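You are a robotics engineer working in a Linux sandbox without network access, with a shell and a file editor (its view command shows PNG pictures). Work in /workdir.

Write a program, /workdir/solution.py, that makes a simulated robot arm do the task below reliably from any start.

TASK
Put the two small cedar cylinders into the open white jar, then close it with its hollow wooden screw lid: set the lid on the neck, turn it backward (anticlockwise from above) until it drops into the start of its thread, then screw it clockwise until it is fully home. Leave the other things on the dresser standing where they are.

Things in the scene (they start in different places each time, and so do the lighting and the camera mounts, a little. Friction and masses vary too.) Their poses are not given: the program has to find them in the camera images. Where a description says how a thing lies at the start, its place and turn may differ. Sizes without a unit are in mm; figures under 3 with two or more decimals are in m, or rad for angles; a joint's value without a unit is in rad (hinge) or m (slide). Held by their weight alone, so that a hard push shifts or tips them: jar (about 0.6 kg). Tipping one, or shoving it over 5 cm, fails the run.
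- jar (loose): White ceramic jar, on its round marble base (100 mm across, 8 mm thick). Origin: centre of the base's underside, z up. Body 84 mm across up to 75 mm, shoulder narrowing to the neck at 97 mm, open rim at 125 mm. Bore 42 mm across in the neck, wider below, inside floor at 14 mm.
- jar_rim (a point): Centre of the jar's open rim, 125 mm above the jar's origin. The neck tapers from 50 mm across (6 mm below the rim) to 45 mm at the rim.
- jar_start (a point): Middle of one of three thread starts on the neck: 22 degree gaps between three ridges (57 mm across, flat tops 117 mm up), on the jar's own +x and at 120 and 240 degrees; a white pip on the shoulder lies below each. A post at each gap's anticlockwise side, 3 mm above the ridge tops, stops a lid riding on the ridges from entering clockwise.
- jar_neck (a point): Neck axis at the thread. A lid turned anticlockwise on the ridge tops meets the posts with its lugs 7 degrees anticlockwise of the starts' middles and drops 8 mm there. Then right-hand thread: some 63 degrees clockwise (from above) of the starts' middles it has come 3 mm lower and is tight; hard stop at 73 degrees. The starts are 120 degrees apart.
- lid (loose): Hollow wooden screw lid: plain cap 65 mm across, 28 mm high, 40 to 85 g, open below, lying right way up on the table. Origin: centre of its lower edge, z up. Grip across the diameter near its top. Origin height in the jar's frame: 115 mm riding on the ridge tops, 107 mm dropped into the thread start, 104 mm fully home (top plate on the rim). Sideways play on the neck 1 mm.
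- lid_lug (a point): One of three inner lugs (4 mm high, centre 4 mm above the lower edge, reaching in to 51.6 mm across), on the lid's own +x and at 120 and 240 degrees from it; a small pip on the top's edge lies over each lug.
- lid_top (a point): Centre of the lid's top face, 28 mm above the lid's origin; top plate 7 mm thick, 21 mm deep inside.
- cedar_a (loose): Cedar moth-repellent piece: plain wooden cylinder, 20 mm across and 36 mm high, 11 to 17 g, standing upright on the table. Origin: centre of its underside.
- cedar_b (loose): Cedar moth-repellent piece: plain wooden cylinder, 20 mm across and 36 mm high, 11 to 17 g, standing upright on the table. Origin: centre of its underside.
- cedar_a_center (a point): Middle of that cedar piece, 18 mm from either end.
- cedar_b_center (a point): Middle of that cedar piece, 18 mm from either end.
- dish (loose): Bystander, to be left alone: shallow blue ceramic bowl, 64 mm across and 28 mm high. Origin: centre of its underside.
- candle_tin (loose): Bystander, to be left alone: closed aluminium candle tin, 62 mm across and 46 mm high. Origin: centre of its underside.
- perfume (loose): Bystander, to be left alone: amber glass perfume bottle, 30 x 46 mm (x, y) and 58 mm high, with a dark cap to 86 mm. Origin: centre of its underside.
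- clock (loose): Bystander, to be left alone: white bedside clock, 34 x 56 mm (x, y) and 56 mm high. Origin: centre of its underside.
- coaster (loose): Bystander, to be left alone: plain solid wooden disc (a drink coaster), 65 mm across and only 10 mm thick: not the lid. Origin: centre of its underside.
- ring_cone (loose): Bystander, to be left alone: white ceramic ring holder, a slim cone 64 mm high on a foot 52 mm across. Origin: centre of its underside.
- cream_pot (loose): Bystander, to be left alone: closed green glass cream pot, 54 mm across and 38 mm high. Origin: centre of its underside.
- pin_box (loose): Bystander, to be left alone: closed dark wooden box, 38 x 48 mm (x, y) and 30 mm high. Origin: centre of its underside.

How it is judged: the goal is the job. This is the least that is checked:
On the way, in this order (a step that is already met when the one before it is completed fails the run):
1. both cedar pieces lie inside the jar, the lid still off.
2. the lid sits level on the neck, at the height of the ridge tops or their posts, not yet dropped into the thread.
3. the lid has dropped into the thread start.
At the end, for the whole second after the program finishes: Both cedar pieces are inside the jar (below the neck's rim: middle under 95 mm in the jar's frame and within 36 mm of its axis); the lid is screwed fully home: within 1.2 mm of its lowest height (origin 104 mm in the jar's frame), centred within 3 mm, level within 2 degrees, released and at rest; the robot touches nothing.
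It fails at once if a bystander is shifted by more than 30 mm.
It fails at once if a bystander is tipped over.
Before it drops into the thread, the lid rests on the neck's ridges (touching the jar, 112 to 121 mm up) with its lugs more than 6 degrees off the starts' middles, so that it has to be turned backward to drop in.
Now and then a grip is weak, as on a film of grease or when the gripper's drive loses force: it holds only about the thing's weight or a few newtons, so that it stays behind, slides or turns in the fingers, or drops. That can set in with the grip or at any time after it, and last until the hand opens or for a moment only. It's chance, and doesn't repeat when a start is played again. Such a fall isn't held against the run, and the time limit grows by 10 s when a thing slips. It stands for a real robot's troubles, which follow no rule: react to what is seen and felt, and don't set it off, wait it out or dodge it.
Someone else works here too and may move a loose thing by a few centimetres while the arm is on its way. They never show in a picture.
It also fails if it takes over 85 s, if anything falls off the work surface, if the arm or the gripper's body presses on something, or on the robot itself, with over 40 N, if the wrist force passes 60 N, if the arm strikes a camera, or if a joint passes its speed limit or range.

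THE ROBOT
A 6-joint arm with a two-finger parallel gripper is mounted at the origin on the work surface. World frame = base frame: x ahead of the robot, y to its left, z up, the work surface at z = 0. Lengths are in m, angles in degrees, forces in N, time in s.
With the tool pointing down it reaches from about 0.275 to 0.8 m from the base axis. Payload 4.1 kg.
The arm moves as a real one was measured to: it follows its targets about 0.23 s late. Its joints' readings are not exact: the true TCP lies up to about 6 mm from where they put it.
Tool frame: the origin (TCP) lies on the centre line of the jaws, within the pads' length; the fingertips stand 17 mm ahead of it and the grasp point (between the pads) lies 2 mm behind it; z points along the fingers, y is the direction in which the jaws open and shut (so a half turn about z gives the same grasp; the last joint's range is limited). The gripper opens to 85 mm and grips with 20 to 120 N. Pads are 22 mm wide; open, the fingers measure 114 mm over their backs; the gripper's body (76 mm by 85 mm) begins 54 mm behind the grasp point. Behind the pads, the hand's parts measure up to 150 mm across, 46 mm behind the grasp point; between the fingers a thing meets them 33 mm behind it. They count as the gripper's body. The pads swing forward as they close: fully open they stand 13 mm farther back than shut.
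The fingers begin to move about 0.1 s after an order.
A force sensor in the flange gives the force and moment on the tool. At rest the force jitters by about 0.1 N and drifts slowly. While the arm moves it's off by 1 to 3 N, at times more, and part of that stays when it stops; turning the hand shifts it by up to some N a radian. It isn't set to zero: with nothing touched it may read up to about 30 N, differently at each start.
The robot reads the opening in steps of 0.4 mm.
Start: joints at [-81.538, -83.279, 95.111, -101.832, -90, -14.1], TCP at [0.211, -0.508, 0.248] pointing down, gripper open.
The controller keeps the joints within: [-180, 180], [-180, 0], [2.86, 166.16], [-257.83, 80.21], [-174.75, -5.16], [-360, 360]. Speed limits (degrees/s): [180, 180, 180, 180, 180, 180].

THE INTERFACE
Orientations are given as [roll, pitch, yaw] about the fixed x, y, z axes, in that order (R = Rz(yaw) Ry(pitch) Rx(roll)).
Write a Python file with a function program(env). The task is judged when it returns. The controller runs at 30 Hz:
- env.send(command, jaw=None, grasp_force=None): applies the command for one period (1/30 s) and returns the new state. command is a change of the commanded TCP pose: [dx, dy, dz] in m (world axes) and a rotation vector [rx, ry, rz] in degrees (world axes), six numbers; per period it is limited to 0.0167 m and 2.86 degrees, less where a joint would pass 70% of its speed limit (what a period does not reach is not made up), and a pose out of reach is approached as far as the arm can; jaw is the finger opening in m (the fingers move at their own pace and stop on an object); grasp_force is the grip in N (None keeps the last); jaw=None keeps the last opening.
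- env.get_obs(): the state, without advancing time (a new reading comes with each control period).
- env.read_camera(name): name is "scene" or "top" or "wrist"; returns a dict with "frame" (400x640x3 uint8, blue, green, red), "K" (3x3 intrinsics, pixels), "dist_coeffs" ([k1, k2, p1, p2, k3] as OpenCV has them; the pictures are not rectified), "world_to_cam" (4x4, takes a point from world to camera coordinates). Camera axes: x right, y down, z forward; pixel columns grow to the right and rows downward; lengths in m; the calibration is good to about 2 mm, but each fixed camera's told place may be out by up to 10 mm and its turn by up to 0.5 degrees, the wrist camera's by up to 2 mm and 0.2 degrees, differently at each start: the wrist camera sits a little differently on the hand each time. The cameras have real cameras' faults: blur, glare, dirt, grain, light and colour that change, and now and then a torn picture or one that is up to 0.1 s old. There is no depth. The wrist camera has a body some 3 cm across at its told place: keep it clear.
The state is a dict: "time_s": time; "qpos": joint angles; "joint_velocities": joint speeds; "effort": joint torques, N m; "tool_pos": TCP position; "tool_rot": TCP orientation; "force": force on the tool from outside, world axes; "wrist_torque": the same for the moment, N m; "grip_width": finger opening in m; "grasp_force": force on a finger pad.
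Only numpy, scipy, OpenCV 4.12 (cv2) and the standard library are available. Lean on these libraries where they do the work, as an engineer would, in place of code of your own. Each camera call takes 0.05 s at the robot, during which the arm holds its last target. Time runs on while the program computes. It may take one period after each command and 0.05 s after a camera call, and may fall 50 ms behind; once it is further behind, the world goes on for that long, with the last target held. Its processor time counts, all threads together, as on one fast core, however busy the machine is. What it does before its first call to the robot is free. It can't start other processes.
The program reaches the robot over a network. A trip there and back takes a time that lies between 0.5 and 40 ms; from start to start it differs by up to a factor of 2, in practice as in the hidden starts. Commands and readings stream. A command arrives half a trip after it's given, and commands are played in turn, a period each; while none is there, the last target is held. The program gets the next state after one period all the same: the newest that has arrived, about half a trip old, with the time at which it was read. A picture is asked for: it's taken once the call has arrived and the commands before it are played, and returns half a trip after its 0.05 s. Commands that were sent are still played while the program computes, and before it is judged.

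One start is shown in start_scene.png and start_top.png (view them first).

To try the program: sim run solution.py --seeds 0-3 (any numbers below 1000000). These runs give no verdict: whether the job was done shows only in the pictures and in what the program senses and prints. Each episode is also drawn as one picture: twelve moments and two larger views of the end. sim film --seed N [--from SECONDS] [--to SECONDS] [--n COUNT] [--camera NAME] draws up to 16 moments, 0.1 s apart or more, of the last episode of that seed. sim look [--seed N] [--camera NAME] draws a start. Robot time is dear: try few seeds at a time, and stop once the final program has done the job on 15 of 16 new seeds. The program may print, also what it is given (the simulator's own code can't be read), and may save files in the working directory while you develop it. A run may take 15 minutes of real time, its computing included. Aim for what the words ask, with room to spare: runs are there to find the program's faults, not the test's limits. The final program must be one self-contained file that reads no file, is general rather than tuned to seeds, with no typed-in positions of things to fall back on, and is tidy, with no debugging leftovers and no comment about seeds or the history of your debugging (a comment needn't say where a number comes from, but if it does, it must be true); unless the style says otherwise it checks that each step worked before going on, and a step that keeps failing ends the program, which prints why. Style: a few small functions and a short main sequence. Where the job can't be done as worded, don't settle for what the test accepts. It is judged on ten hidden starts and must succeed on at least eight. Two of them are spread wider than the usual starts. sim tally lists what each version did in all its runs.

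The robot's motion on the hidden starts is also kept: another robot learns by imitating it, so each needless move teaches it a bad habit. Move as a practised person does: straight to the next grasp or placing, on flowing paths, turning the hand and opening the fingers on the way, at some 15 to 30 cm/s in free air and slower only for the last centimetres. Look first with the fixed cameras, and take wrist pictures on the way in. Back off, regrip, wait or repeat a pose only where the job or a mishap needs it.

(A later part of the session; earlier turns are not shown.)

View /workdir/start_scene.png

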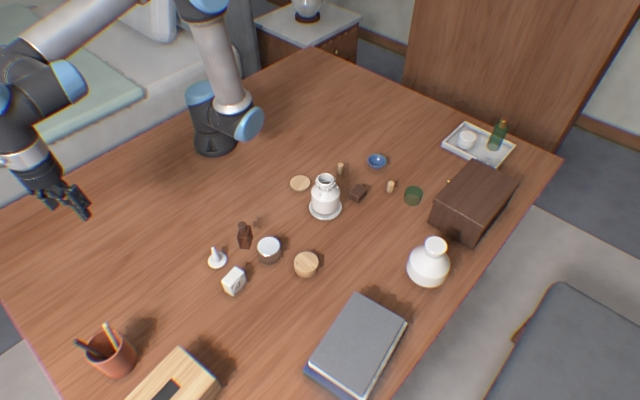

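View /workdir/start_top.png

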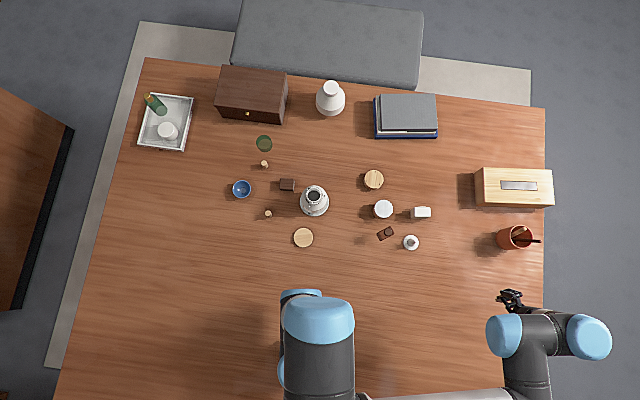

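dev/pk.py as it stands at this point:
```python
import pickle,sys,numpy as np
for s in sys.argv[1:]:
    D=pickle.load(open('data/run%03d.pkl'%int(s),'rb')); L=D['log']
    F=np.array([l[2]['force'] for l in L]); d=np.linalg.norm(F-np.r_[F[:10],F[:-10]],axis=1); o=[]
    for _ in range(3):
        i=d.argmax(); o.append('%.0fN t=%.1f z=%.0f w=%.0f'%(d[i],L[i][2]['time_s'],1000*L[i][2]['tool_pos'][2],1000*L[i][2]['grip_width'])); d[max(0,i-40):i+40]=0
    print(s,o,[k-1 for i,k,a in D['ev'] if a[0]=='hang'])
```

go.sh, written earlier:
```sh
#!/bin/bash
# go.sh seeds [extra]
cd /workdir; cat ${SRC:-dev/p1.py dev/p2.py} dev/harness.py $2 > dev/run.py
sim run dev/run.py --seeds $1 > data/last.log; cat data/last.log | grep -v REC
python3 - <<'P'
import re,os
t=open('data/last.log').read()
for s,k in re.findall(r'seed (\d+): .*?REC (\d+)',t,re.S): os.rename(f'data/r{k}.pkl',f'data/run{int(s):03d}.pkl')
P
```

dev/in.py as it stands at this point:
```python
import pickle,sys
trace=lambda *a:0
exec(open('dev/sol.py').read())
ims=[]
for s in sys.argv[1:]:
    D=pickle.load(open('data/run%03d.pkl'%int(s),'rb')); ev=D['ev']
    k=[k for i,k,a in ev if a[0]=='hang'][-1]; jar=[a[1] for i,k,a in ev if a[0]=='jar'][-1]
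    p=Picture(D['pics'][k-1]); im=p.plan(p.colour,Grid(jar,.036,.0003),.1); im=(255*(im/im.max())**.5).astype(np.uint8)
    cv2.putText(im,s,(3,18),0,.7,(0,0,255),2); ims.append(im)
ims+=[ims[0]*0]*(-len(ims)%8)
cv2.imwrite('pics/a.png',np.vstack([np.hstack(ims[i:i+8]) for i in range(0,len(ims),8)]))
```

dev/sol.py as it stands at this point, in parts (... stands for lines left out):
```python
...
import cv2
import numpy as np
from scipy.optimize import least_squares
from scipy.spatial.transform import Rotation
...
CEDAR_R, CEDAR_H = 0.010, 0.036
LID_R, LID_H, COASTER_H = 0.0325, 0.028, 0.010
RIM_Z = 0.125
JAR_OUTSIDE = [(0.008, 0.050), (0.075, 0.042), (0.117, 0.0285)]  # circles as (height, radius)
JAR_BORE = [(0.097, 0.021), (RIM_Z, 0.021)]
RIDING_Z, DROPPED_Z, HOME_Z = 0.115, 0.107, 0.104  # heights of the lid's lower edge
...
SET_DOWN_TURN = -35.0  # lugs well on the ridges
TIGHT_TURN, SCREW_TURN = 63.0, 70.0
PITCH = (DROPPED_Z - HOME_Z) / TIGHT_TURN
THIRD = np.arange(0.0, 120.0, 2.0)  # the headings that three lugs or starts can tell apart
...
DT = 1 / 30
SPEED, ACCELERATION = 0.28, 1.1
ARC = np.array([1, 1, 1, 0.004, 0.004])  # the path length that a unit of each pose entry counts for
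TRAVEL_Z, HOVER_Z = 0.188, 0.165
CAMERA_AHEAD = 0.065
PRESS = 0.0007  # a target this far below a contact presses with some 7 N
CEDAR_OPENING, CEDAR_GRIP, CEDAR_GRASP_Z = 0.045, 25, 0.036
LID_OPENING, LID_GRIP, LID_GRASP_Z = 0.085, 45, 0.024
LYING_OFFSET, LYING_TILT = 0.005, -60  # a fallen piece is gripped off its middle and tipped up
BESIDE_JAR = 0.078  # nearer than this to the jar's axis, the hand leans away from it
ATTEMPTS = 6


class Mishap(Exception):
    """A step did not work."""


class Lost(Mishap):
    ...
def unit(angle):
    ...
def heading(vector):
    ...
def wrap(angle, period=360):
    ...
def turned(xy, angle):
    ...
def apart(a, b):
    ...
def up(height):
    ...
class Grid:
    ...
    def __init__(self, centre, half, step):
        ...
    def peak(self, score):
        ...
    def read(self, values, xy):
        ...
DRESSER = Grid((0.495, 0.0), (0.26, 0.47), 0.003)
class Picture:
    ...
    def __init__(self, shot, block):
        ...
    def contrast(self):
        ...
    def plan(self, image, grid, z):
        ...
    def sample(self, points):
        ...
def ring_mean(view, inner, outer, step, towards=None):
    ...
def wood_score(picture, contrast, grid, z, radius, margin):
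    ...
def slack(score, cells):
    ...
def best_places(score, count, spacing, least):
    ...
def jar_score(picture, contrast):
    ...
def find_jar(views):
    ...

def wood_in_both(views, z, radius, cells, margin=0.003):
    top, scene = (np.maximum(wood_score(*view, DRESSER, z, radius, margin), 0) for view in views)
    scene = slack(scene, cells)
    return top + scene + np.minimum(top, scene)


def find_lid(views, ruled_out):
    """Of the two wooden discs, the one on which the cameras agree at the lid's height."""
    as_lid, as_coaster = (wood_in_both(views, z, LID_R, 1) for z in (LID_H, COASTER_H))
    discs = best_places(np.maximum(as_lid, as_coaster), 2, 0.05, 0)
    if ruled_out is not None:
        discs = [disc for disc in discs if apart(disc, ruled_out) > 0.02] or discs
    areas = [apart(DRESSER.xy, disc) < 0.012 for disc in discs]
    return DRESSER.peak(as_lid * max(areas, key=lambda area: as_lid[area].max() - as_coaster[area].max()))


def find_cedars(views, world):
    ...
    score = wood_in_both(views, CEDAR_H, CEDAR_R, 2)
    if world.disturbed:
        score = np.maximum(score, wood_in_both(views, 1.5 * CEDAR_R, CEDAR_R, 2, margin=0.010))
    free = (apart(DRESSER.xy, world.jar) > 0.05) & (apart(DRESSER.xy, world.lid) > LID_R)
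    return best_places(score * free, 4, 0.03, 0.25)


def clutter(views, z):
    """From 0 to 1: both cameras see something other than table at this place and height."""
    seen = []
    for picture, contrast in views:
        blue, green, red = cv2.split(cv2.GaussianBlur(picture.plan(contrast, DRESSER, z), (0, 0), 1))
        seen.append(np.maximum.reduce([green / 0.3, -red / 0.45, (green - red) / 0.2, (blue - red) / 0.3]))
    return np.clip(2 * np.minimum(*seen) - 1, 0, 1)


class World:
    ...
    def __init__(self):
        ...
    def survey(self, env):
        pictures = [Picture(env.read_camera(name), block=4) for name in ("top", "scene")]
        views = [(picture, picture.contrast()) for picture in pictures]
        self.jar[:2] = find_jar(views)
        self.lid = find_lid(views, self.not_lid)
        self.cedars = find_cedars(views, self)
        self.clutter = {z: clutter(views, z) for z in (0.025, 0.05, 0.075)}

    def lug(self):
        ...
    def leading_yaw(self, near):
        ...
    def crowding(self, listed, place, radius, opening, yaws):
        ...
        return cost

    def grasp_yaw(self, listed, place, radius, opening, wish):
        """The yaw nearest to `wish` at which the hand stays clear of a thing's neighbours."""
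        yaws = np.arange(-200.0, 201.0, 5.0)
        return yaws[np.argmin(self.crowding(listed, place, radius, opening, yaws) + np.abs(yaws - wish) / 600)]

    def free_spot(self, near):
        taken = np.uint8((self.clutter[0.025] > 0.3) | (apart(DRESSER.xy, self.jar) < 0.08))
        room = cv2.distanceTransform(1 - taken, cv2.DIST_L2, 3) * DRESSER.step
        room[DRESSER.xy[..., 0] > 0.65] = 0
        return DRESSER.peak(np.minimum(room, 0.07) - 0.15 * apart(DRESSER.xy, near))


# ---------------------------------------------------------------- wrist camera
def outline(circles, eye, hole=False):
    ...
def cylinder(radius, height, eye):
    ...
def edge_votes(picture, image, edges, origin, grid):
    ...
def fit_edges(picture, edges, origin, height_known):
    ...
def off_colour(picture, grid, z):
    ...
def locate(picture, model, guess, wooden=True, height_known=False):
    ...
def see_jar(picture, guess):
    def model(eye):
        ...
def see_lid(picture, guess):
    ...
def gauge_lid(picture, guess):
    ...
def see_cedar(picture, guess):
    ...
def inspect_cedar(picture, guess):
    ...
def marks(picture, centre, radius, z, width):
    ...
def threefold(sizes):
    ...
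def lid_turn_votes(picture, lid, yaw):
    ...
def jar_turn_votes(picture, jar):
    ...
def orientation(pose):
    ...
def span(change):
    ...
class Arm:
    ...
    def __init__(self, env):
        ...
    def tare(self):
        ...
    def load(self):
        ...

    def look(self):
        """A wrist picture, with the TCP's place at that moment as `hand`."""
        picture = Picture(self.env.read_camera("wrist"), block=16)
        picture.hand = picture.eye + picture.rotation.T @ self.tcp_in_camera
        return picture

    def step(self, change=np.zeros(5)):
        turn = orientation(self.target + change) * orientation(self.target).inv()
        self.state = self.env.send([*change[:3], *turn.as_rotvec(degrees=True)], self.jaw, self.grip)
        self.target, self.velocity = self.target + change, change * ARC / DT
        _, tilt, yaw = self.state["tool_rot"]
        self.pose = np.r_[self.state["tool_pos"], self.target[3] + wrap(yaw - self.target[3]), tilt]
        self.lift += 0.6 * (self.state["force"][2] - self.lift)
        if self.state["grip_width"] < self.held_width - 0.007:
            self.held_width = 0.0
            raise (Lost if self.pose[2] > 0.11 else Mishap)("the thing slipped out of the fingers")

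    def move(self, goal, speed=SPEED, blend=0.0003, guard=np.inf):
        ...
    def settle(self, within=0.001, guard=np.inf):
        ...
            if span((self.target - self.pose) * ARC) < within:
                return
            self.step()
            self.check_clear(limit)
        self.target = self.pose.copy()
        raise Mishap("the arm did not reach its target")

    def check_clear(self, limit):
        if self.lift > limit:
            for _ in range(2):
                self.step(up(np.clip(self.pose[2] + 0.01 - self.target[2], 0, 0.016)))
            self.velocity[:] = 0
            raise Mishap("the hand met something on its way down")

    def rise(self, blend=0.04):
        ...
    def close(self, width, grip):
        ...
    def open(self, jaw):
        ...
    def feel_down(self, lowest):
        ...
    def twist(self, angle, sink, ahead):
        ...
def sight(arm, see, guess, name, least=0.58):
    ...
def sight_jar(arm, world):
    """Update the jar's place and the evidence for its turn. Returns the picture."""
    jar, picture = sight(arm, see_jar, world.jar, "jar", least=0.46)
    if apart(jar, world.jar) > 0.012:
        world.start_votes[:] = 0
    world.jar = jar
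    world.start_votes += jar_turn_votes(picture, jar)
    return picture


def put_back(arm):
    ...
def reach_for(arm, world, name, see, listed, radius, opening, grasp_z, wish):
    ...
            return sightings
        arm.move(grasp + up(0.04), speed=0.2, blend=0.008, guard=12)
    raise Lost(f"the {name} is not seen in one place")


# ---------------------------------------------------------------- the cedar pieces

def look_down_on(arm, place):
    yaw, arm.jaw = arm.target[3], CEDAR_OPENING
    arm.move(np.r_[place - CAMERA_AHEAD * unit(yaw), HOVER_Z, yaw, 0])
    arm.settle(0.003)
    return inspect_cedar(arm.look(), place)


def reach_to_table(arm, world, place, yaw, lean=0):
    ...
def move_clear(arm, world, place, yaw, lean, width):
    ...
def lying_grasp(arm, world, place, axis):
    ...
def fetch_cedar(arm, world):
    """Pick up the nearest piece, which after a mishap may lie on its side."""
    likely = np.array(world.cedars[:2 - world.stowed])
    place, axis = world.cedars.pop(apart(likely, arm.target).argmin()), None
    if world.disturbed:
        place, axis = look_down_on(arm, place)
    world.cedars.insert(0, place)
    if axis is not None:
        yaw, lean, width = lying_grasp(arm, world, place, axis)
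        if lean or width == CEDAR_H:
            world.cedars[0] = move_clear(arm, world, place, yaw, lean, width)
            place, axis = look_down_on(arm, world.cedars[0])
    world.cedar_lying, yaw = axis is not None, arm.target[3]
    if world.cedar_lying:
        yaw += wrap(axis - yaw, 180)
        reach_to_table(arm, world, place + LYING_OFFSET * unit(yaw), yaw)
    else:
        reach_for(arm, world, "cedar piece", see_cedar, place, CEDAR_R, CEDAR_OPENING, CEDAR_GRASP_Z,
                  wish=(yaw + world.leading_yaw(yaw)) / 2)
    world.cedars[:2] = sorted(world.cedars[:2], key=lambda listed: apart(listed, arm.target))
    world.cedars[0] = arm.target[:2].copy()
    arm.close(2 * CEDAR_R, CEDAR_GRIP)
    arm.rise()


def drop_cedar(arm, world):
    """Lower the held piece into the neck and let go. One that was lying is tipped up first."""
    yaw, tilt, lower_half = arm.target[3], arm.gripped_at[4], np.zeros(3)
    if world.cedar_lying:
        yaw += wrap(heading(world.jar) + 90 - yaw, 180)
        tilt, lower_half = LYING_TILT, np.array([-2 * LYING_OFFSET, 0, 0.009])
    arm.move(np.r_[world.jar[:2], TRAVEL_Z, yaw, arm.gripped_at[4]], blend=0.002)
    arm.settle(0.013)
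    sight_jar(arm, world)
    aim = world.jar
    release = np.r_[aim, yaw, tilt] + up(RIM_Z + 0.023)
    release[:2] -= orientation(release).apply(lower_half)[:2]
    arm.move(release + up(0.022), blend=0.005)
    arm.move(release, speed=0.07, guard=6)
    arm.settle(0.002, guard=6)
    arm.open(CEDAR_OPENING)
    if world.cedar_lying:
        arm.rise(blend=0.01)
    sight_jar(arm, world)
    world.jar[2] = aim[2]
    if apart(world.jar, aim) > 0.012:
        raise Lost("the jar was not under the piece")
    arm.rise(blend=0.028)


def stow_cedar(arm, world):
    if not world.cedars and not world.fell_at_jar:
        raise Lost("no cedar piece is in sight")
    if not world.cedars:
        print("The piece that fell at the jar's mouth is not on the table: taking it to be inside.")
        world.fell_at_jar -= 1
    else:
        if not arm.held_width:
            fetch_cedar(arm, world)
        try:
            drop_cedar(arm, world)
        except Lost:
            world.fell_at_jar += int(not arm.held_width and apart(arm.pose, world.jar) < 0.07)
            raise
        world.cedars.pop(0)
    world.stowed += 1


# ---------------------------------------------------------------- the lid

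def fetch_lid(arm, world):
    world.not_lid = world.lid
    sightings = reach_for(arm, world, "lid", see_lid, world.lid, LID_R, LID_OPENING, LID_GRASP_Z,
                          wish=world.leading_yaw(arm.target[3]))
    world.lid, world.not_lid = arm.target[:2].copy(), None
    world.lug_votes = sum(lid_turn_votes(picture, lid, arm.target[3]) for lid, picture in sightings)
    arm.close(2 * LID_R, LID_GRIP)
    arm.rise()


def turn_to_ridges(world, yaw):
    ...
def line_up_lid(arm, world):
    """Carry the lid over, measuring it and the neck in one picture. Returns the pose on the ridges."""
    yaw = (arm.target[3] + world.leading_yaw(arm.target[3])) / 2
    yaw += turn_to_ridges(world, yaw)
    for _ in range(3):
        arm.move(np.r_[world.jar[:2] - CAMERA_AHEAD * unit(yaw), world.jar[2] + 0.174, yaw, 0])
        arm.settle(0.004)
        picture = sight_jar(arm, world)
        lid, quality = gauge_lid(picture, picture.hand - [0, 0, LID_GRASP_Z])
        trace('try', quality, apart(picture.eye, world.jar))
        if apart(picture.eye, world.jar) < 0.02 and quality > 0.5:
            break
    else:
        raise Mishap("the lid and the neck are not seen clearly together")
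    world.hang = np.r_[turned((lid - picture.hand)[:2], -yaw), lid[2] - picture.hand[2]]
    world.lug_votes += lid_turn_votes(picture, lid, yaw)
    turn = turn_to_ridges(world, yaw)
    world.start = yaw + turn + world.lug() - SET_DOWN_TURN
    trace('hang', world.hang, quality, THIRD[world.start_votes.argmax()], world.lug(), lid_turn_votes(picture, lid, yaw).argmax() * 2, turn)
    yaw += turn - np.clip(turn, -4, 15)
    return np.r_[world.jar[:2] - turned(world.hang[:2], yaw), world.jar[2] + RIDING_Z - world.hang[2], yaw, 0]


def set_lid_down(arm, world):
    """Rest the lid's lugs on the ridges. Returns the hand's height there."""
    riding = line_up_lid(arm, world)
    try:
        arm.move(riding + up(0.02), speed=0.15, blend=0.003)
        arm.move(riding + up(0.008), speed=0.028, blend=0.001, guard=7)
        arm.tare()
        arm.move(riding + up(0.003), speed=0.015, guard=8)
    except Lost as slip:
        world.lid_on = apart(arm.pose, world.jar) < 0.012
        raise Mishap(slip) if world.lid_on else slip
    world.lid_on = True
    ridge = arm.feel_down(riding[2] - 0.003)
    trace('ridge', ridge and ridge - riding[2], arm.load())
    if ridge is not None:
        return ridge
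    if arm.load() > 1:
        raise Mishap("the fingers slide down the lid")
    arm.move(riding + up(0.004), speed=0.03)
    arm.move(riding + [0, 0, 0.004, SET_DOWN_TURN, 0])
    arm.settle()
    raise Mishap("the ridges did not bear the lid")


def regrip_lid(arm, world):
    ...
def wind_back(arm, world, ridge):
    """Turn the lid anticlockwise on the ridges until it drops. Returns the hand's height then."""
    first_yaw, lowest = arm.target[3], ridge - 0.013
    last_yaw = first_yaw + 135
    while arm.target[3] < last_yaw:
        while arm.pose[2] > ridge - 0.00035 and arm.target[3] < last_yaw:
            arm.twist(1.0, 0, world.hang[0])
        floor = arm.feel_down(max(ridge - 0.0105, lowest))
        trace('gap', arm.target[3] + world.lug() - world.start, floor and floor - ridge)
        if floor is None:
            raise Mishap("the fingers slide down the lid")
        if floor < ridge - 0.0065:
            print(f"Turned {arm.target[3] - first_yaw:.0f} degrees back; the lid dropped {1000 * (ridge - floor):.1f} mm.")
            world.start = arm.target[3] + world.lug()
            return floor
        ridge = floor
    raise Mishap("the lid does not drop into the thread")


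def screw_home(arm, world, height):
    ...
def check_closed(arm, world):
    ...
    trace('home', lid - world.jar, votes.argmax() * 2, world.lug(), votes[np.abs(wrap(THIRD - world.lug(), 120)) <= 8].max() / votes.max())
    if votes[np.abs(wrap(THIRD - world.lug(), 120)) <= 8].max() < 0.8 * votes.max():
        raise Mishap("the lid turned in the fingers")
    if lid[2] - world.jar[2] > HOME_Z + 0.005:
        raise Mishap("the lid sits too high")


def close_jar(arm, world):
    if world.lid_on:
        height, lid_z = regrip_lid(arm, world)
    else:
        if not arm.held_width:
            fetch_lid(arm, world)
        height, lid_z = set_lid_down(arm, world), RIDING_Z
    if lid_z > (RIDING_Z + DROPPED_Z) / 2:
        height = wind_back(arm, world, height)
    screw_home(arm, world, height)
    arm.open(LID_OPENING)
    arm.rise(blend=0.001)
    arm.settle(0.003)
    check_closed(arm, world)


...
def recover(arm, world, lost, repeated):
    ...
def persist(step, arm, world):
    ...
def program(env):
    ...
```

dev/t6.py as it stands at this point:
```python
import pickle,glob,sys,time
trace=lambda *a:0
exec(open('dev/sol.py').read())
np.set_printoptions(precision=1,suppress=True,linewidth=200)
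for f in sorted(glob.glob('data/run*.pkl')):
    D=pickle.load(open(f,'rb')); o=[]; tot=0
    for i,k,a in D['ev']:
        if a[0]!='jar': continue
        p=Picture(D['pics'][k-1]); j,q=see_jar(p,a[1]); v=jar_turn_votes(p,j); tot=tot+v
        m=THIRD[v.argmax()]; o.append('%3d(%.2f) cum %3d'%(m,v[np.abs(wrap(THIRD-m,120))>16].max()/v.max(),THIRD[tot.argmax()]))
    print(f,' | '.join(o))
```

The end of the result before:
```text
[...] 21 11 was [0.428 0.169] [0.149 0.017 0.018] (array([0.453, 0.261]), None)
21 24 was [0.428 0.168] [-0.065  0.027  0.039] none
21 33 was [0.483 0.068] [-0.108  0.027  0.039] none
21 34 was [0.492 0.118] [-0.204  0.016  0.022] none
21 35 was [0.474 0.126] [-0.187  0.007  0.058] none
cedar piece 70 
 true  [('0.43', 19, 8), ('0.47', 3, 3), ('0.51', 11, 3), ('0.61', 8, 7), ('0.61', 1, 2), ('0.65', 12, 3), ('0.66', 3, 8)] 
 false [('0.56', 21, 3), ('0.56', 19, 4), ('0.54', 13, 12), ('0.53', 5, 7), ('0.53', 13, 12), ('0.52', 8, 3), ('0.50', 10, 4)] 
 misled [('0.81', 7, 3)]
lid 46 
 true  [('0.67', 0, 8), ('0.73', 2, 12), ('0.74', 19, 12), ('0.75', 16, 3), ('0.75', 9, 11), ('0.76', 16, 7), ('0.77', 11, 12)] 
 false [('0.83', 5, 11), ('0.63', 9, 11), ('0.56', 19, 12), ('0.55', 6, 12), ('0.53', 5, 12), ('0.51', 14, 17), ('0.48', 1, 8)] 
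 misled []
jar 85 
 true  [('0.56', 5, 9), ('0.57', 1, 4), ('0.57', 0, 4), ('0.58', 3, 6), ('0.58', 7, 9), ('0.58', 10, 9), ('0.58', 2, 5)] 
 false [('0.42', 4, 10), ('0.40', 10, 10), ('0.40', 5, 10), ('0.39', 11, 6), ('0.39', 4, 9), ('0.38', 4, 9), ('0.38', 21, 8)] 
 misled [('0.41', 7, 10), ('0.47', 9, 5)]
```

```bash
cd /workdir; python3 - <<'E'
s=open('dev/sol.py').read()
a='''        world.start_votes[:] = 0
'''
assert s.count(a)==1
s=s.replace(a,a+"        jar, _ = see_jar(picture, jar)\n")
open('dev/sol.py','w').write(s)
E
dev/go.sh 21 dev/f_a.py; python3 dev/pk.py 21; python3 dev/in.py 21 19
```

View /workdir/pics/a.png

```text
seed 21: ran (47.69 s, 0.97 s of it while the program computed)
  peaks (forces smoothed over 0.04 s; joint_speed as a share of its limit): {'wrist_N': 13.18, 'joint_speed': 0.39}
  printed:
      3.4 cedar piece [ 0.5613  0.1291 -0.    ] 0.7324 [ 0.3 -5.9 -0. ]
      4.0 cedar piece [ 0.5617  0.129  -0.    ] 0.8123 [ 0.4 -0.2 -0. ]
    stow_cedar at 5.6 s: the thing slipped out of the fingers.
      7.3 inspect 0.338 [0.5621 0.1269] 0.0167 0.0174
      7.8 cedar piece [ 0.5615  0.1272 -0.    ] 0.9226 [-0.6  0.3 -0. ]
      8.4 cedar piece [ 0.5628  0.1283 -0.    ] 0.8456 [ 1.4  1.2 -0. ]
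     10.8 jar [0.4806 0.0775 0.0028] 0.6957 [ 0.6 -3.5  2.8]
     11.9 jar [0.4807 0.0777 0.0043] 0.6894 [0.2 0.1 1.5]
     13.8 inspect 0.3857 [0.4503 0.2594] 0.0173 0.0181
     15.2 cedar piece [0.4507 0.2601 0.0028] 0.7851 [ 0.4  0.6 -0. ]
     15.8 cedar piece [0.4507 0.2604 0.0028] 0.8032 [-0.   0.3 -0. ]
     18.6 jar [0.4809 0.076  0.0044] 0.741 [ 0.1 -1.7  1.6]
    stow_cedar at 19.4 s: the thing slipped out of the fingers.
     25.1 inspect 0.0921 [ 0.372 -0.147] 0.161 0.161
    stow_cedar at 25.1 s: there is no cedar piece where one was expected.
     26.3 inspect 0.0627 [ 0.4463 -0.2396] 0.02 0.0622
    stow_cedar at 26.3 s: there is no cedar piece where one was expected.
     27.1 inspect 0.1657 [ 0.3952 -0.2513] 0.032 0.0465
    stow_cedar at 27.1 s: there is no cedar piece where one was expected.
     30.2 inspect 0.0434 [0.7399 0.3492] 0.0099 0.0479
    stow_cedar at 30.2 s: there is no cedar piece where one was expected.
    The piece that fell at the jar's mouth is not on the table: taking it to be inside.
     32.5 lid [ 0.5804 -0.1448  0.0057] 0.8168 [-1.6 -6.8  1.4]
     33.1 lid [ 0.5802 -0.1444  0.0052] 0.8828 [-0.2  0.4 -0.5]
     36.4 jar [0.4802 0.0775 0.004 ] 0.8078 [ 0.2 -3.5 -0.4]
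     36.4 try 0.8077 0.0032
     36.4 hang [-0.0003 -0.0001 -0.0249] 0.8077 92.0 100.0 94 6.0
     38.8 ridge None 0.6654
    close_jar at 40.3 s: the ridges did not bear the lid.
     40.5 lid on the jar [0.4799 0.0772 0.1215] 0.8846 [-0.3 -0.3  8.6]
     41.0 regrip [-0.0003 -0.0003  0.1176] 100.0 0.0006
     43.4 gap -36.9422 -0.0081
    Turned 39 degrees back; the lid dropped 8.1 mm.
     45.4 screwed 0.0 0.0028 0.0029 12.4064
    Screwed 70 degrees clockwise; the lid came 2.8 mm lower.
     46.3 lid on the jar [0.4807 0.0769 0.108 ] 0.9231 [ 0.5 -0.5  0. ]
     46.3 home [ 0.0005 -0.0005  0.104 ] 104 100.0 1.0
    Done: both cedar pieces are in the jar and the lid is screwed home.
seed 21 drawn, picture: /workdir/pics/film_51_21.png
1 run
21 ['14N t=43.5 z=138 w=63', '14N t=45.5 z=135 w=65', '13N t=34.6 z=44 w=63'] [22]
Traceback (most recent call last):
  File "/workdir/dev/in.py", line 8, in <module>
    p=Picture(D['pics'][k-1]); im=p.plan(p.colour,Grid(jar,.036,.0003),.1); im=(255*(im/im.max())**.5).astype(np.uint8)
TypeError: Picture.__init__() missing 1 required positional argument: 'block'
```

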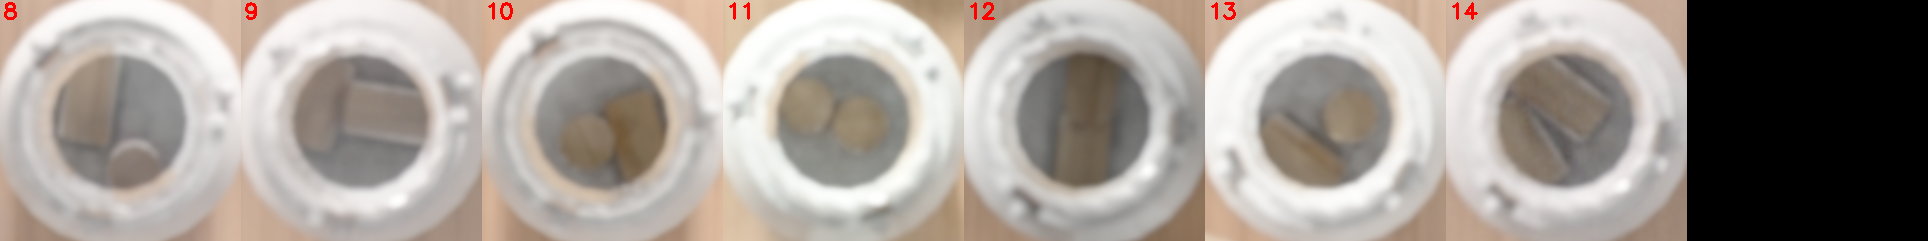

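```bash
cd /workdir; sed -i "s/Picture(D\['pics'\]\[k-1\])/Picture(D['pics'][k-1],16)/" dev/in.py; python3 - <<'E'
s=open('dev/sol.py').read()
def R(a,b,n=1):
    global s
    assert s.count(a)==n,(a,s.count(a)); s=s.replace(a,b)
def between(a,b,new):
    global s
    i=s.index(a); j=s.index(b,i); s=s[:i]+new+s[j:]
between("def find_lid(","def clutter(",'''def find_discs(views):
    """The places of the two wooden discs; first the one on which the cameras agree at the lid's height."""
    as_lid, as_coaster = (wood_in_both(views, z, LID_R, 1) for z in (LID_H, COASTER_H))
    areas = [apart(DRESSER.xy, disc) < 0.012 for disc in best_places(np.maximum(as_lid, as_coaster), 2, 0.05, 0)]
    areas.sort(key=lambda area: as_coaster[area].max() - as_lid[area].max())
    return [DRESSER.peak(as_lid * area) for area in areas]


def find_cedars(views, jar, discs, fallen):
    """Places that look like a cedar piece, the best first."""
    score = wood_in_both(views, CEDAR_H, CEDAR_R, 2)
    if fallen:
        score = np.maximum(score, wood_in_both(views, 1.5 * CEDAR_R, CEDAR_R, 2, margin=0.010))
    for place, radius in [(jar, 0.05)] + [(disc, LID_R + 0.004) for disc in discs]:
        score[apart(DRESSER.xy, place) < radius] = 0
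    trace([round(float(DRESSER.read(score, p[None, None])[0, 0]), 2) for p in best_places(score, 4, 0.03, 0)])
    return best_places(score, 4, 0.03, 0.35)


''')
R('''        self.lid = find_lid(views, self.not_lid)
        self.cedars = find_cedars(views, self)
''','''        discs = find_discs(views)
        self.lid = min(discs, key=lambda disc: self.not_lid is not None and apart(disc, self.not_lid) < 0.02)
        self.cedars = find_cedars(views, self.jar, discs, fallen=self.disturbed)
''')
R("ATTEMPTS = 6","ATTEMPTS = 7"); R("if arm.load() > 1:","if arm.load() > 1.5:")
open('dev/sol.py','w').write(s)
E
cat > dev/t10.py <<'E'
import pickle,glob
trace=lambda *a:print(*a,end=' ')
exec(open('dev/sol.py').read())
np.set_printoptions(precision=3,suppress=True,linewidth=200)
class Env:
    def __init__(s,P): s.P=list(P)
    def read_camera(s,n): return s.P.pop(0)
for f in sorted(glob.glob('data/run*.pkl')):
    P=pickle.load(open(f,'rb'))['pics']
    for k,p in enumerate(P):
        if p['name']=='top':
            w=World(); w.disturbed=k>0; print(f[-7:-4],k,end=' '); w.survey(Env(P[k:])); print(w.lid,np.array(w.cedars).ravel())
E
python3 dev/t10.py; python3 dev/in.py 21 19
```

View /workdir/pics/a.png

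```text
000 0 [1.03, 0.96, 0.22, 0.14] [ 0.396 -0.225] [ 0.627 -0.162  0.405 -0.132]
001 0 [1.25, 1.09, 0.33, 0.32] [0.543 0.177] [ 0.36   0.339  0.519 -0.069]
002 0 [1.33, 1.12, 0.24, 0.15] [0.39  0.177] [ 0.627  0.231  0.528 -0.255]
003 0 [1.35, 1.27, 0.26, 0.25] [ 0.405 -0.192] [ 0.636 -0.213  0.456  0.288]
004 0 [0.92, 0.75, 0.39, 0.29] [ 0.513 -0.237] [0.621 0.099 0.558 0.243 0.756 0.306]
005 0 [1.25, 1.23, 0.31, 0.23] [ 0.486 -0.357] [ 0.504  0.282  0.492 -0.12 ]
006 0 [1.09, 0.88, 0.15, 0.13] [ 0.501 -0.171] [ 0.654 -0.213  0.636  0.105]
007 0 [1.31, 1.07, 0.31, 0.23] [ 0.63  -0.249] [0.504 0.318 0.438 0.312]
008 0 [1.11, 1.1, 0.3, 0.17] [ 0.45  -0.327] [ 0.675 -0.228  0.435  0.201]
009 0 [1.05, 0.54, 0.25, 0.19] [ 0.549 -0.201] [ 0.537  0.234  0.471 -0.387]
010 0 [1.31, 1.19, 0.31, 0.17] [ 0.561 -0.147] [ 0.42  -0.228  0.501  0.12 ]
011 0 [1.18, 0.93, 0.28, 0.27] [0.489 0.189] [ 0.396  0.249  0.438 -0.078]
012 0 [1.37, 0.93, 0.23, 0.17] [0.621 0.315] [ 0.597 -0.093  0.522  0.345]
012 5 [1.57, 0.97, 0.3, 0.28] [0.621 0.315] [ 0.606 -0.072  0.522  0.345]
013 0 [1.49, 1.06, 0.24, 0.14] [0.615 0.078] [ 0.483 -0.183  0.453  0.195]
013 5 [1.49, 1.09, 0.33, 0.33] [0.615 0.078] [ 0.549 -0.12   0.453  0.195]
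014 0 [1.22, 1.05, 0.56, 0.46] [0.504 0.192] [ 0.516  0.054  0.669  0.195  0.756  0.321  0.756 -0.15 ]
014 5 [1.09, 0.48, 0.44, 0.37] [0.504 0.192] [ 0.669  0.195  0.66   0.102  0.756  0.321  0.756 -0.15 ]
015 0 [1.22, 0.83, 0.46, 0.27] [0.444 0.375] [ 0.405  0.267  0.597  0.072  0.438 -0.327]
015 5 [1.18, 0.87, 0.52, 0.43] [0.465 0.327] [ 0.405  0.264  0.6    0.072  0.399 -0.306  0.426 -0.321]
016 0 [0.92, 0.84, 0.21, 0.2] [0.567 0.237] [0.627 0.183 0.552 0.345]
016 5 [0.95, 0.89, 0.29, 0.24] [0.567 0.237] [0.627 0.183 0.573 0.342]
017 0 [1.18, 1.1, 0.35, 0.23] [ 0.366 -0.306] [ 0.444 -0.234  0.537  0.168]
018 0 [1.01, 0.69, 0.25, 0.12] [0.582 0.312] [ 0.54  -0.12   0.699 -0.123]
019 0 [0.92, 0.88, 0.36, 0.19] [0.567 0.306] [ 0.342  0.282  0.54  -0.117  0.756  0.318]
021 0 [0.81, 0.75, 0.25, 0.18] [ 0.582 -0.138] [0.561 0.135 0.453 0.267]
021 14 [0.35, 0.31, 0.25, 0.22] [ 0.582 -0.138] []
```

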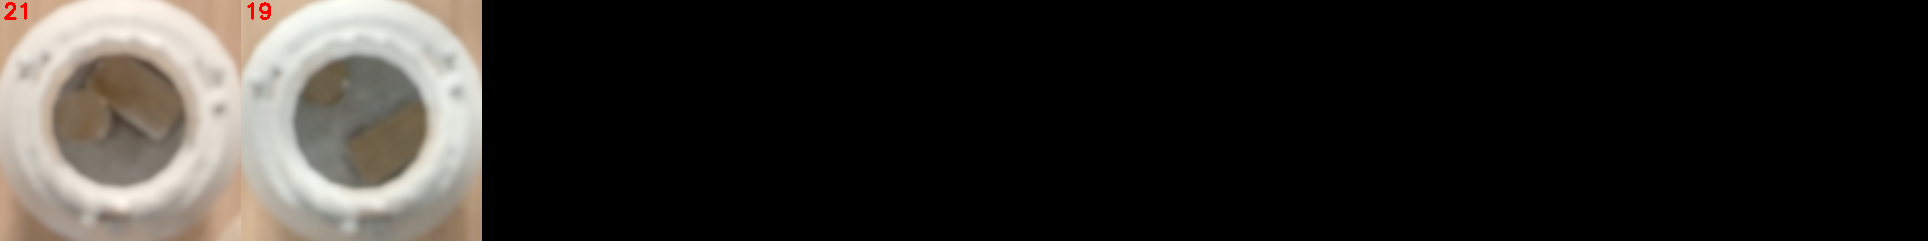

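```bash
cd /workdir; python3 - <<'E'
s=open('dev/sol.py').read()
def R(a,b,n=1):
    global s
    assert s.count(a)==n,(a,s.count(a)); s=s.replace(a,b)
R("def find_cedars(views, jar, discs, fallen):","def find_cedars(views, jar, discs, fallen, least):")
R("    return best_places(score, 4, 0.03, 0.35)","    score[:, -6:] = 0  # at the grid's far border a patch's surroundings are not known\n    return best_places(score, 4, 0.03, least)")
R("fallen=self.disturbed)","self.disturbed, least=0.35 if self.fell_at_jar else 0.2)")
R('''            print(f"Turned {arm.target[3] - first_yaw:.0f} degrees back; the lid dropped {1000 * (ridge - floor):.1f} mm.")
''','''            turn, drop = arm.target[3] - first_yaw, ridge - floor
            print(f"Turned {turn:.0f} degrees back; the lid dropped {1000 * drop:.1f} mm.")
''')
R('''    def free_spot(self, near):
''','''    def free_spot(self, near):
        """A place close by with room for the hand."""
''')
R('''def look_down_on(arm, place):
''','''def look_down_on(arm, place):
    """Inspect a piece with the camera straight above it."""
''')
R('''def stow_cedar(arm, world):
''','''def stow_cedar(arm, world):
    """One try at getting a piece into the jar; a piece still in the hand is carried on with."""
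''')
R('''def fetch_lid(arm, world):
    world.not_lid = world.lid
''','''def fetch_lid(arm, world):
    """Pick up the lid, reading its pips on the way in."""
    world.not_lid = world.lid  # if this disc fails the wrist camera's checks, the other is tried
''')
R('''def close_jar(arm, world):
''','''def close_jar(arm, world):
    """One try at closing the jar, from wherever the last one left the lid."""
''')
R('''    if arm.load() > 1.5:
        raise Mishap("the fingers slide down the lid")
''','''    if arm.load() > 1.5:
        raise Mishap("the fingers slide down the lid")
    # The lugs are sinking into the thread starts: lift them out and leave them over the ridges.
''')
R('''    def check_clear(self, limit):
''','''    def check_clear(self, limit):
        """Pull back at once if the upward force has passed a limit."""
''')
R('''    def step(self, change=np.zeros(5)):
''','''    def step(self, change=np.zeros(5)):
        """One control period, watching that a held thing is still there."""
''')
R('''    yaw += turn - np.clip(turn, -4, 15)
''','''    yaw += turn - np.clip(turn, -4, 15)  # the ridges are long, so a small error needs no correction
''')
R('''    world.cedars[:2] = sorted(''','''    # The list stays headed by the piece in the hand, even if the camera settled on its neighbour.
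    world.cedars[:2] = sorted(''')
R('''    world.jar[2] = aim[2]
''','''    world.jar[2] = aim[2]  # the falling piece disturbs the reading of the height
''')
open('dev/sol.py','w').write(s)
E
grep -v '^ *trace(' dev/sol.py > solution.py; grep -n trace solution.py; wc -l solution.py; awk 'length>120' solution.py; python3 -m pyflakes solution.py 2>&1 | head -3; sed -n '/picking up and putting down/,$p' solution.py
```

```text
923 solution.py
# ---------------------------------------------------------------- picking up and putting down

def sight(arm, see, guess, name, least=0.58):
    """Find a thing in a wrist picture, with further pictures if one is spoilt."""
    for _ in range(4):
        picture = arm.look()
        place, quality = see(picture, guess)
        if quality >= least:
            return place, picture
        for _ in range(4):
            arm.step()
    raise Lost(f"the wrist camera does not find the {name}")


def sight_jar(arm, world):
    """Update the jar's place and the evidence for its turn. Returns the picture."""
    jar, picture = sight(arm, see_jar, world.jar, "jar", least=0.46)
    if apart(jar, world.jar) > 0.012:
        world.start_votes[:] = 0
        jar, _ = see_jar(picture, jar)
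    world.jar = jar
    world.start_votes += jar_turn_votes(picture, jar)
    return picture


def put_back(arm):
    """Lower the held thing to the table at the pose of its grasp."""
    arm.move(np.r_[arm.gripped_at[:2], TRAVEL_Z, arm.gripped_at[3:]], blend=0.005)
    arm.move(arm.gripped_at + up(0.035), speed=0.15, guard=8)
    arm.move(arm.gripped_at + up(0.005), speed=0.03, guard=8)
    arm.tare()
    arm.feel_down(arm.gripped_at[2] - 0.001)


def reach_for(arm, world, name, see, listed, radius, opening, grasp_z, wish):
    """Come down around a thing on the table, following it with the wrist camera. Returns the sightings."""
    table = world.jar[2]
    place, sightings = np.r_[listed, table], []
    yaw = world.grasp_yaw(listed, place, radius, opening, wish)
    arm.jaw = opening
    arm.move(np.r_[listed, HOVER_Z, yaw, 0], blend=0.012)
    for _ in range(5):
        seen, picture = sight(arm, see, place, name)
        shift, place = apart(seen, place), np.r_[seen[:2], np.clip(seen[2], table - 0.004, table + 0.002)]
        if apart(seen, listed) > 0.08:
            break
        sightings.append((seen, picture))
        if shift > 0.015:
            yaw, sightings = world.grasp_yaw(listed, place, radius, opening, yaw), sightings[-1:]
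            arm.move(np.r_[place[:2], max(arm.target[2], 0.14), yaw, 0], blend=0.01)
        towards_jar = (world.jar - place)[:2]
        lean = -12 * np.sign(towards_jar @ unit(yaw)) if np.linalg.norm(towards_jar) < BESIDE_JAR else 0
        grasp = np.r_[place, yaw, lean] + up(grasp_z)
        if len(sightings) > 1 and shift < 0.008:
            if min(abs(seen[2] - table) for seen, _ in sightings) > 0.012:
                raise Lost(f"the thing has the wrong height for the {name}")
            arm.move(grasp, speed=0.09, guard=8)
            arm.settle(0.004, guard=8)
            return sightings
        arm.move(grasp + up(0.04), speed=0.2, blend=0.008, guard=12)
    raise Lost(f"the {name} is not seen in one place")


# ---------------------------------------------------------------- the cedar pieces

def look_down_on(arm, place):
    """Inspect a piece with the camera straight above it."""
    yaw, arm.jaw = arm.target[3], CEDAR_OPENING
    arm.move(np.r_[place - CAMERA_AHEAD * unit(yaw), HOVER_Z, yaw, 0])
    arm.settle(0.003)
    return inspect_cedar(arm.look(), place)


def reach_to_table(arm, world, place, yaw, lean=0):
    """Come down along the fingers until the table is felt, and stop just clear of it."""
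    touch = np.r_[place, world.jar[2] + 0.008, yaw, lean]
    back = np.r_[orientation(touch).apply([0, 0, -1]), 0, 0]
    touch += 0.009 * back + up(0.011 * abs(unit(lean)[1]))  # a leaning pad lands on its corner
    arm.move(np.r_[touch[:2] + 0.06 * back[:2], HOVER_Z, yaw, lean], blend=0.005)
    arm.move(touch + 0.06 * back, speed=0.15, blend=0.004, guard=10)
    arm.move(touch + up(0.008), speed=0.035, guard=6)
    arm.tare()
    arm.feel_down(touch[2] - 0.006)
    arm.move(arm.target + up(0.003), speed=0.03)


def move_clear(arm, world, place, yaw, lean, width):
    """Lay a fallen piece that cannot be gripped properly where it is on a free spot."""
    arm.jaw = width + 0.018
    reach_to_table(arm, world, place, yaw, lean)
    arm.close(width, CEDAR_GRIP)
    arm.move(arm.target + np.r_[0.001 * lean * unit(yaw), 0.06, 0, 0], speed=0.15, blend=0.02)
    arm.move(np.r_[arm.target[:2], HOVER_Z, yaw, lean], blend=0.02)
    spot = world.free_spot(place)
    arm.gripped_at[:2] = spot
    put_back(arm)
    arm.open(width + 0.018)
    arm.rise(blend=0.02)
    return spot


def lying_grasp(arm, world, place, axis):
    """Yaw, lean and width of the least crowded grasp of a fallen piece: across it, or by its ends."""
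    yaws = arm.target[3] + wrap(axis + np.array([0, 180, 90, 270]) - arm.target[3])
    widths = np.repeat([2 * CEDAR_R, CEDAR_H], 2)
    if apart(place, world.jar) < BESIDE_JAR + 0.012:
        best = np.abs(wrap(yaws - heading(world.jar[:2] - place))).argmin()
        return yaws[best], -25, widths[best]
    cost = world.crowding(place, place, CEDAR_H / 2 + 0.004, CEDAR_OPENING, yaws) + [0, 0, 0.5, 0.5]
    best = np.argmin(cost + np.abs(yaws - arm.target[3]) / 600)
    return yaws[best], 0, widths[best]


def fetch_cedar(arm, world):
    """Pick up the nearest piece, which after a mishap may lie on its side."""
    likely = np.array(world.cedars[:2 - world.stowed])
    place, axis = world.cedars.pop(apart(likely, arm.target).argmin()), None
    if world.disturbed:
        place, axis = look_down_on(arm, place)
    world.cedars.insert(0, place)
    if axis is not None:
        yaw, lean, width = lying_grasp(arm, world, place, axis)
        if lean or width == CEDAR_H:
            world.cedars[0] = move_clear(arm, world, place, yaw, lean, width)
            place, axis = look_down_on(arm, world.cedars[0])
    world.cedar_lying, yaw = axis is not None, arm.target[3]
    if world.cedar_lying:
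        yaw += wrap(axis - yaw, 180)
        reach_to_table(arm, world, place + LYING_OFFSET * unit(yaw), yaw)
    else:
        reach_for(arm, world, "cedar piece", see_cedar, place, CEDAR_R, CEDAR_OPENING, CEDAR_GRASP_Z,
                  wish=(yaw + world.leading_yaw(yaw)) / 2)
    # The list stays headed by the piece in the hand, even if the camera settled on its neighbour.
    world.cedars[:2] = sorted(world.cedars[:2], key=lambda listed: apart(listed, arm.target))
    world.cedars[0] = arm.target[:2].copy()
    arm.close(2 * CEDAR_R, CEDAR_GRIP)
    arm.rise()


def drop_cedar(arm, world):
    """Lower the held piece into the neck and let go. One that was lying is tipped up first."""
    yaw, tilt, lower_half = arm.target[3], arm.gripped_at[4], np.zeros(3)
    if world.cedar_lying:
        yaw += wrap(heading(world.jar) + 90 - yaw, 180)
        tilt, lower_half = LYING_TILT, np.array([-2 * LYING_OFFSET, 0, 0.009])
    arm.move(np.r_[world.jar[:2], TRAVEL_Z, yaw, arm.gripped_at[4]], blend=0.002)
    arm.settle(0.013)
    sight_jar(arm, world)
    aim = world.jar
    release = np.r_[aim, yaw, tilt] + up(RIM_Z + 0.023)
    release[:2] -= orientation(release).apply(lower_half)[:2]
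    arm.move(release + up(0.022), blend=0.005)
    arm.move(release, speed=0.07, guard=6)
    arm.settle(0.002, guard=6)
    arm.open(CEDAR_OPENING)
    if world.cedar_lying:
        arm.rise(blend=0.01)
    sight_jar(arm, world)
    world.jar[2] = aim[2]  # the falling piece disturbs the reading of the height
    if apart(world.jar, aim) > 0.012:
        raise Lost("the jar was not under the piece")
    arm.rise(blend=0.028)


def stow_cedar(arm, world):
    """One try at getting a piece into the jar; a piece still in the hand is carried on with."""
    if not world.cedars and not world.fell_at_jar:
        raise Lost("no cedar piece is in sight")
    if not world.cedars:
        print("The piece that fell at the jar's mouth is not on the table: taking it to be inside.")
        world.fell_at_jar -= 1
    else:
        if not arm.held_width:
            fetch_cedar(arm, world)
        try:
            drop_cedar(arm, world)
        except Lost:
            world.fell_at_jar += int(not arm.held_width and apart(arm.pose, world.jar) < 0.07)
            raise
        world.cedars.pop(0)
    world.stowed += 1


# ---------------------------------------------------------------- the lid

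def fetch_lid(arm, world):
    """Pick up the lid, reading its pips on the way in."""
    world.not_lid = world.lid  # if this disc fails the wrist camera's checks, the other is tried
    sightings = reach_for(arm, world, "lid", see_lid, world.lid, LID_R, LID_OPENING, LID_GRASP_Z,
                          wish=world.leading_yaw(arm.target[3]))
    world.lid, world.not_lid = arm.target[:2].copy(), None
    world.lug_votes = sum(lid_turn_votes(picture, lid, arm.target[3]) for lid, picture in sightings)
    arm.close(2 * LID_R, LID_GRIP)
    arm.rise()


def turn_to_ridges(world, yaw):
    """The turn from this yaw of the hand that puts the lugs where they are to be set down."""
    return wrap(THIRD[world.start_votes.argmax()] + SET_DOWN_TURN - world.lug() - yaw, 120)


def line_up_lid(arm, world):
    """Carry the lid over, measuring it and the neck in one picture. Returns the pose on the ridges."""
    yaw = (arm.target[3] + world.leading_yaw(arm.target[3])) / 2
    yaw += turn_to_ridges(world, yaw)
    for _ in range(3):
        arm.move(np.r_[world.jar[:2] - CAMERA_AHEAD * unit(yaw), world.jar[2] + 0.174, yaw, 0])
        arm.settle(0.004)
        picture = sight_jar(arm, world)
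        lid, quality = gauge_lid(picture, picture.hand - [0, 0, LID_GRASP_Z])
        if apart(picture.eye, world.jar) < 0.02 and quality > 0.5:
            break
    else:
        raise Mishap("the lid and the neck are not seen clearly together")
    world.hang = np.r_[turned((lid - picture.hand)[:2], -yaw), lid[2] - picture.hand[2]]
    world.lug_votes += lid_turn_votes(picture, lid, yaw)
    turn = turn_to_ridges(world, yaw)
    world.start = yaw + turn + world.lug() - SET_DOWN_TURN
    yaw += turn - np.clip(turn, -4, 15)  # the ridges are long, so a small error needs no correction
    return np.r_[world.jar[:2] - turned(world.hang[:2], yaw), world.jar[2] + RIDING_Z - world.hang[2], yaw, 0]


def set_lid_down(arm, world):
    """Rest the lid's lugs on the ridges. Returns the hand's height there."""
    riding = line_up_lid(arm, world)
    try:
        arm.move(riding + up(0.02), speed=0.15, blend=0.003)
        arm.move(riding + up(0.008), speed=0.028, blend=0.001, guard=7)
        arm.tare()
        arm.move(riding + up(0.003), speed=0.015, guard=8)
    except Lost as slip:
        world.lid_on = apart(arm.pose, world.jar) < 0.012
        raise Mishap(slip) if world.lid_on else slip
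    world.lid_on = True
    ridge = arm.feel_down(riding[2] - 0.003)
    if ridge is not None:
        return ridge
    if arm.load() > 1.5:
        raise Mishap("the fingers slide down the lid")
    # The lugs are sinking into the thread starts: lift them out and leave them over the ridges.
    arm.move(riding + up(0.004), speed=0.03)
    arm.move(riding + [0, 0, 0.004, SET_DOWN_TURN, 0])
    arm.settle()
    raise Mishap("the ridges did not bear the lid")


def regrip_lid(arm, world):
    """Take the lid afresh where it sits on the neck. Returns the hand's height and the lid's."""
    arm.settle()
    lid, picture = sight(arm, gauge_lid, world.jar + [0, 0, DROPPED_Z + 0.002], "lid on the jar")
    yaw = arm.target[3]
    world.lug_votes, world.hang[0] = lid_turn_votes(picture, lid, yaw), 0
    grasp = np.r_[lid[:2] - turned(world.hang[:2], yaw), lid[2] + LID_GRASP_Z, yaw, 0]
    arm.move(grasp, speed=0.06, guard=8)
    arm.settle(0.002)
    arm.tare()
    arm.close(2 * LID_R, LID_GRIP)
    height = arm.feel_down(arm.pose[2] - 0.003)
    if height is None:
        raise Mishap("the fingers slide down the lid")
    return height, lid[2] - world.jar[2]


def wind_back(arm, world, ridge):
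    """Turn the lid anticlockwise on the ridges until it drops. Returns the hand's height then."""
    first_yaw, lowest = arm.target[3], ridge - 0.013
    last_yaw = first_yaw + 135
    while arm.target[3] < last_yaw:
        while arm.pose[2] > ridge - 0.00035 and arm.target[3] < last_yaw:
            arm.twist(1.0, 0, world.hang[0])
        floor = arm.feel_down(max(ridge - 0.0105, lowest))
        if floor is None:
            raise Mishap("the fingers slide down the lid")
        if floor < ridge - 0.0065:
            turn, drop = arm.target[3] - first_yaw, ridge - floor
            print(f"Turned {turn:.0f} degrees back; the lid dropped {1000 * drop:.1f} mm.")
            world.start = arm.target[3] + world.lug()
            return floor
        ridge = floor
    raise Mishap("the lid does not drop into the thread")


def screw_home(arm, world, height):
    """Follow the thread clockwise until it is tight."""
    done = wrap(world.start - arm.target[3] - world.lug() - 40, 120) + 40
    turn, depth = max(SCREW_TURN - done, 10), PITCH * max(TIGHT_TURN - 3 - done, 0)
    periods = int(turn / 1.5) + 4
    progress = np.interp(np.arange(periods + 1), [0, 3, periods - 3, periods], [0, 2, turn - 2, turn])
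    for angle in np.diff(progress):
        with_thread = PITCH * angle if arm.target[2] > height - depth - PRESS else 0
        to_keep_pressing = 0.1 * max(0, PRESS - (arm.pose[2] - arm.target[2]))
        arm.twist(-angle, with_thread + to_keep_pressing, world.hang[0])
    arm.settle(0.004)
    sunk = height - arm.pose[2]
    print(f"Screwed {turn:.0f} degrees clockwise; the lid came {1000 * sunk:.1f} mm lower.")
    if abs(sunk - depth) > 0.0007:
        raise Mishap("the lid did not come down with the thread")


def check_closed(arm, world):
    """From above, the lid must sit low on the neck with its pips where the hand has turned them."""
    lid, picture = sight(arm, gauge_lid, world.jar + [0, 0, HOME_Z], "lid on the jar")
    votes = lid_turn_votes(picture, lid, arm.target[3])
    if votes[np.abs(wrap(THIRD - world.lug(), 120)) <= 8].max() < 0.8 * votes.max():
        raise Mishap("the lid turned in the fingers")
    if lid[2] - world.jar[2] > HOME_Z + 0.005:
        raise Mishap("the lid sits too high")


def close_jar(arm, world):
    """One try at closing the jar, from wherever the last one left the lid."""
    if world.lid_on:
        height, lid_z = regrip_lid(arm, world)
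    else:
        if not arm.held_width:
            fetch_lid(arm, world)
        height, lid_z = set_lid_down(arm, world), RIDING_Z
    if lid_z > (RIDING_Z + DROPPED_Z) / 2:
        height = wind_back(arm, world, height)
    screw_home(arm, world, height)
    arm.open(LID_OPENING)
    arm.rise(blend=0.001)
    arm.settle(0.003)
    check_closed(arm, world)


# ---------------------------------------------------------------- the job

def recover(arm, world, lost, repeated):
    """Get ready for another try: let go of a doubtful hold, get clear, and search for what is lost."""
    opening = LID_OPENING if world.stowed == 2 else CEDAR_OPENING
    if arm.held_width and not world.lid_on:
        arm.rise(blend=0.005)
        if not lost and not repeated:
            return
        try:
            put_back(arm)
        except Mishap as mishap:
            print(f"While putting it back, {mishap}.")
    arm.open(opening)
    if world.lid_on and not lost:
        return
    world.disturbed, world.lid_on = True, False
    arm.rise(blend=0.02)
    if lost:
        arm.move(np.r_[arm.home[:3], arm.target[3], 0], blend=0.01)
        world.survey(arm.env)


def persist(step, arm, world):
    """Try a step until it works; the last mishap is passed on if it never does."""
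    last = None
    for attempt in range(ATTEMPTS):
        try:
            if last:
                recover(arm, world, lost=isinstance(last, Lost), repeated=attempt > 1)
            return step(arm, world)
        except Mishap as mishap:
            print(f"{step.__name__} at {arm.state['time_s']:.1f} s: {mishap}.")
            last = mishap
    raise last


def program(env):
    world = World()
    world.survey(env)
    arm = Arm(env)
    try:
        for step in (stow_cedar, stow_cedar, close_jar):
            persist(step, arm, world)
        print("Done: both cedar pieces are in the jar and the lid is screwed home.")
    except Mishap as mishap:
        print(f"Stopped after {ATTEMPTS} tries: {mishap}.")
```

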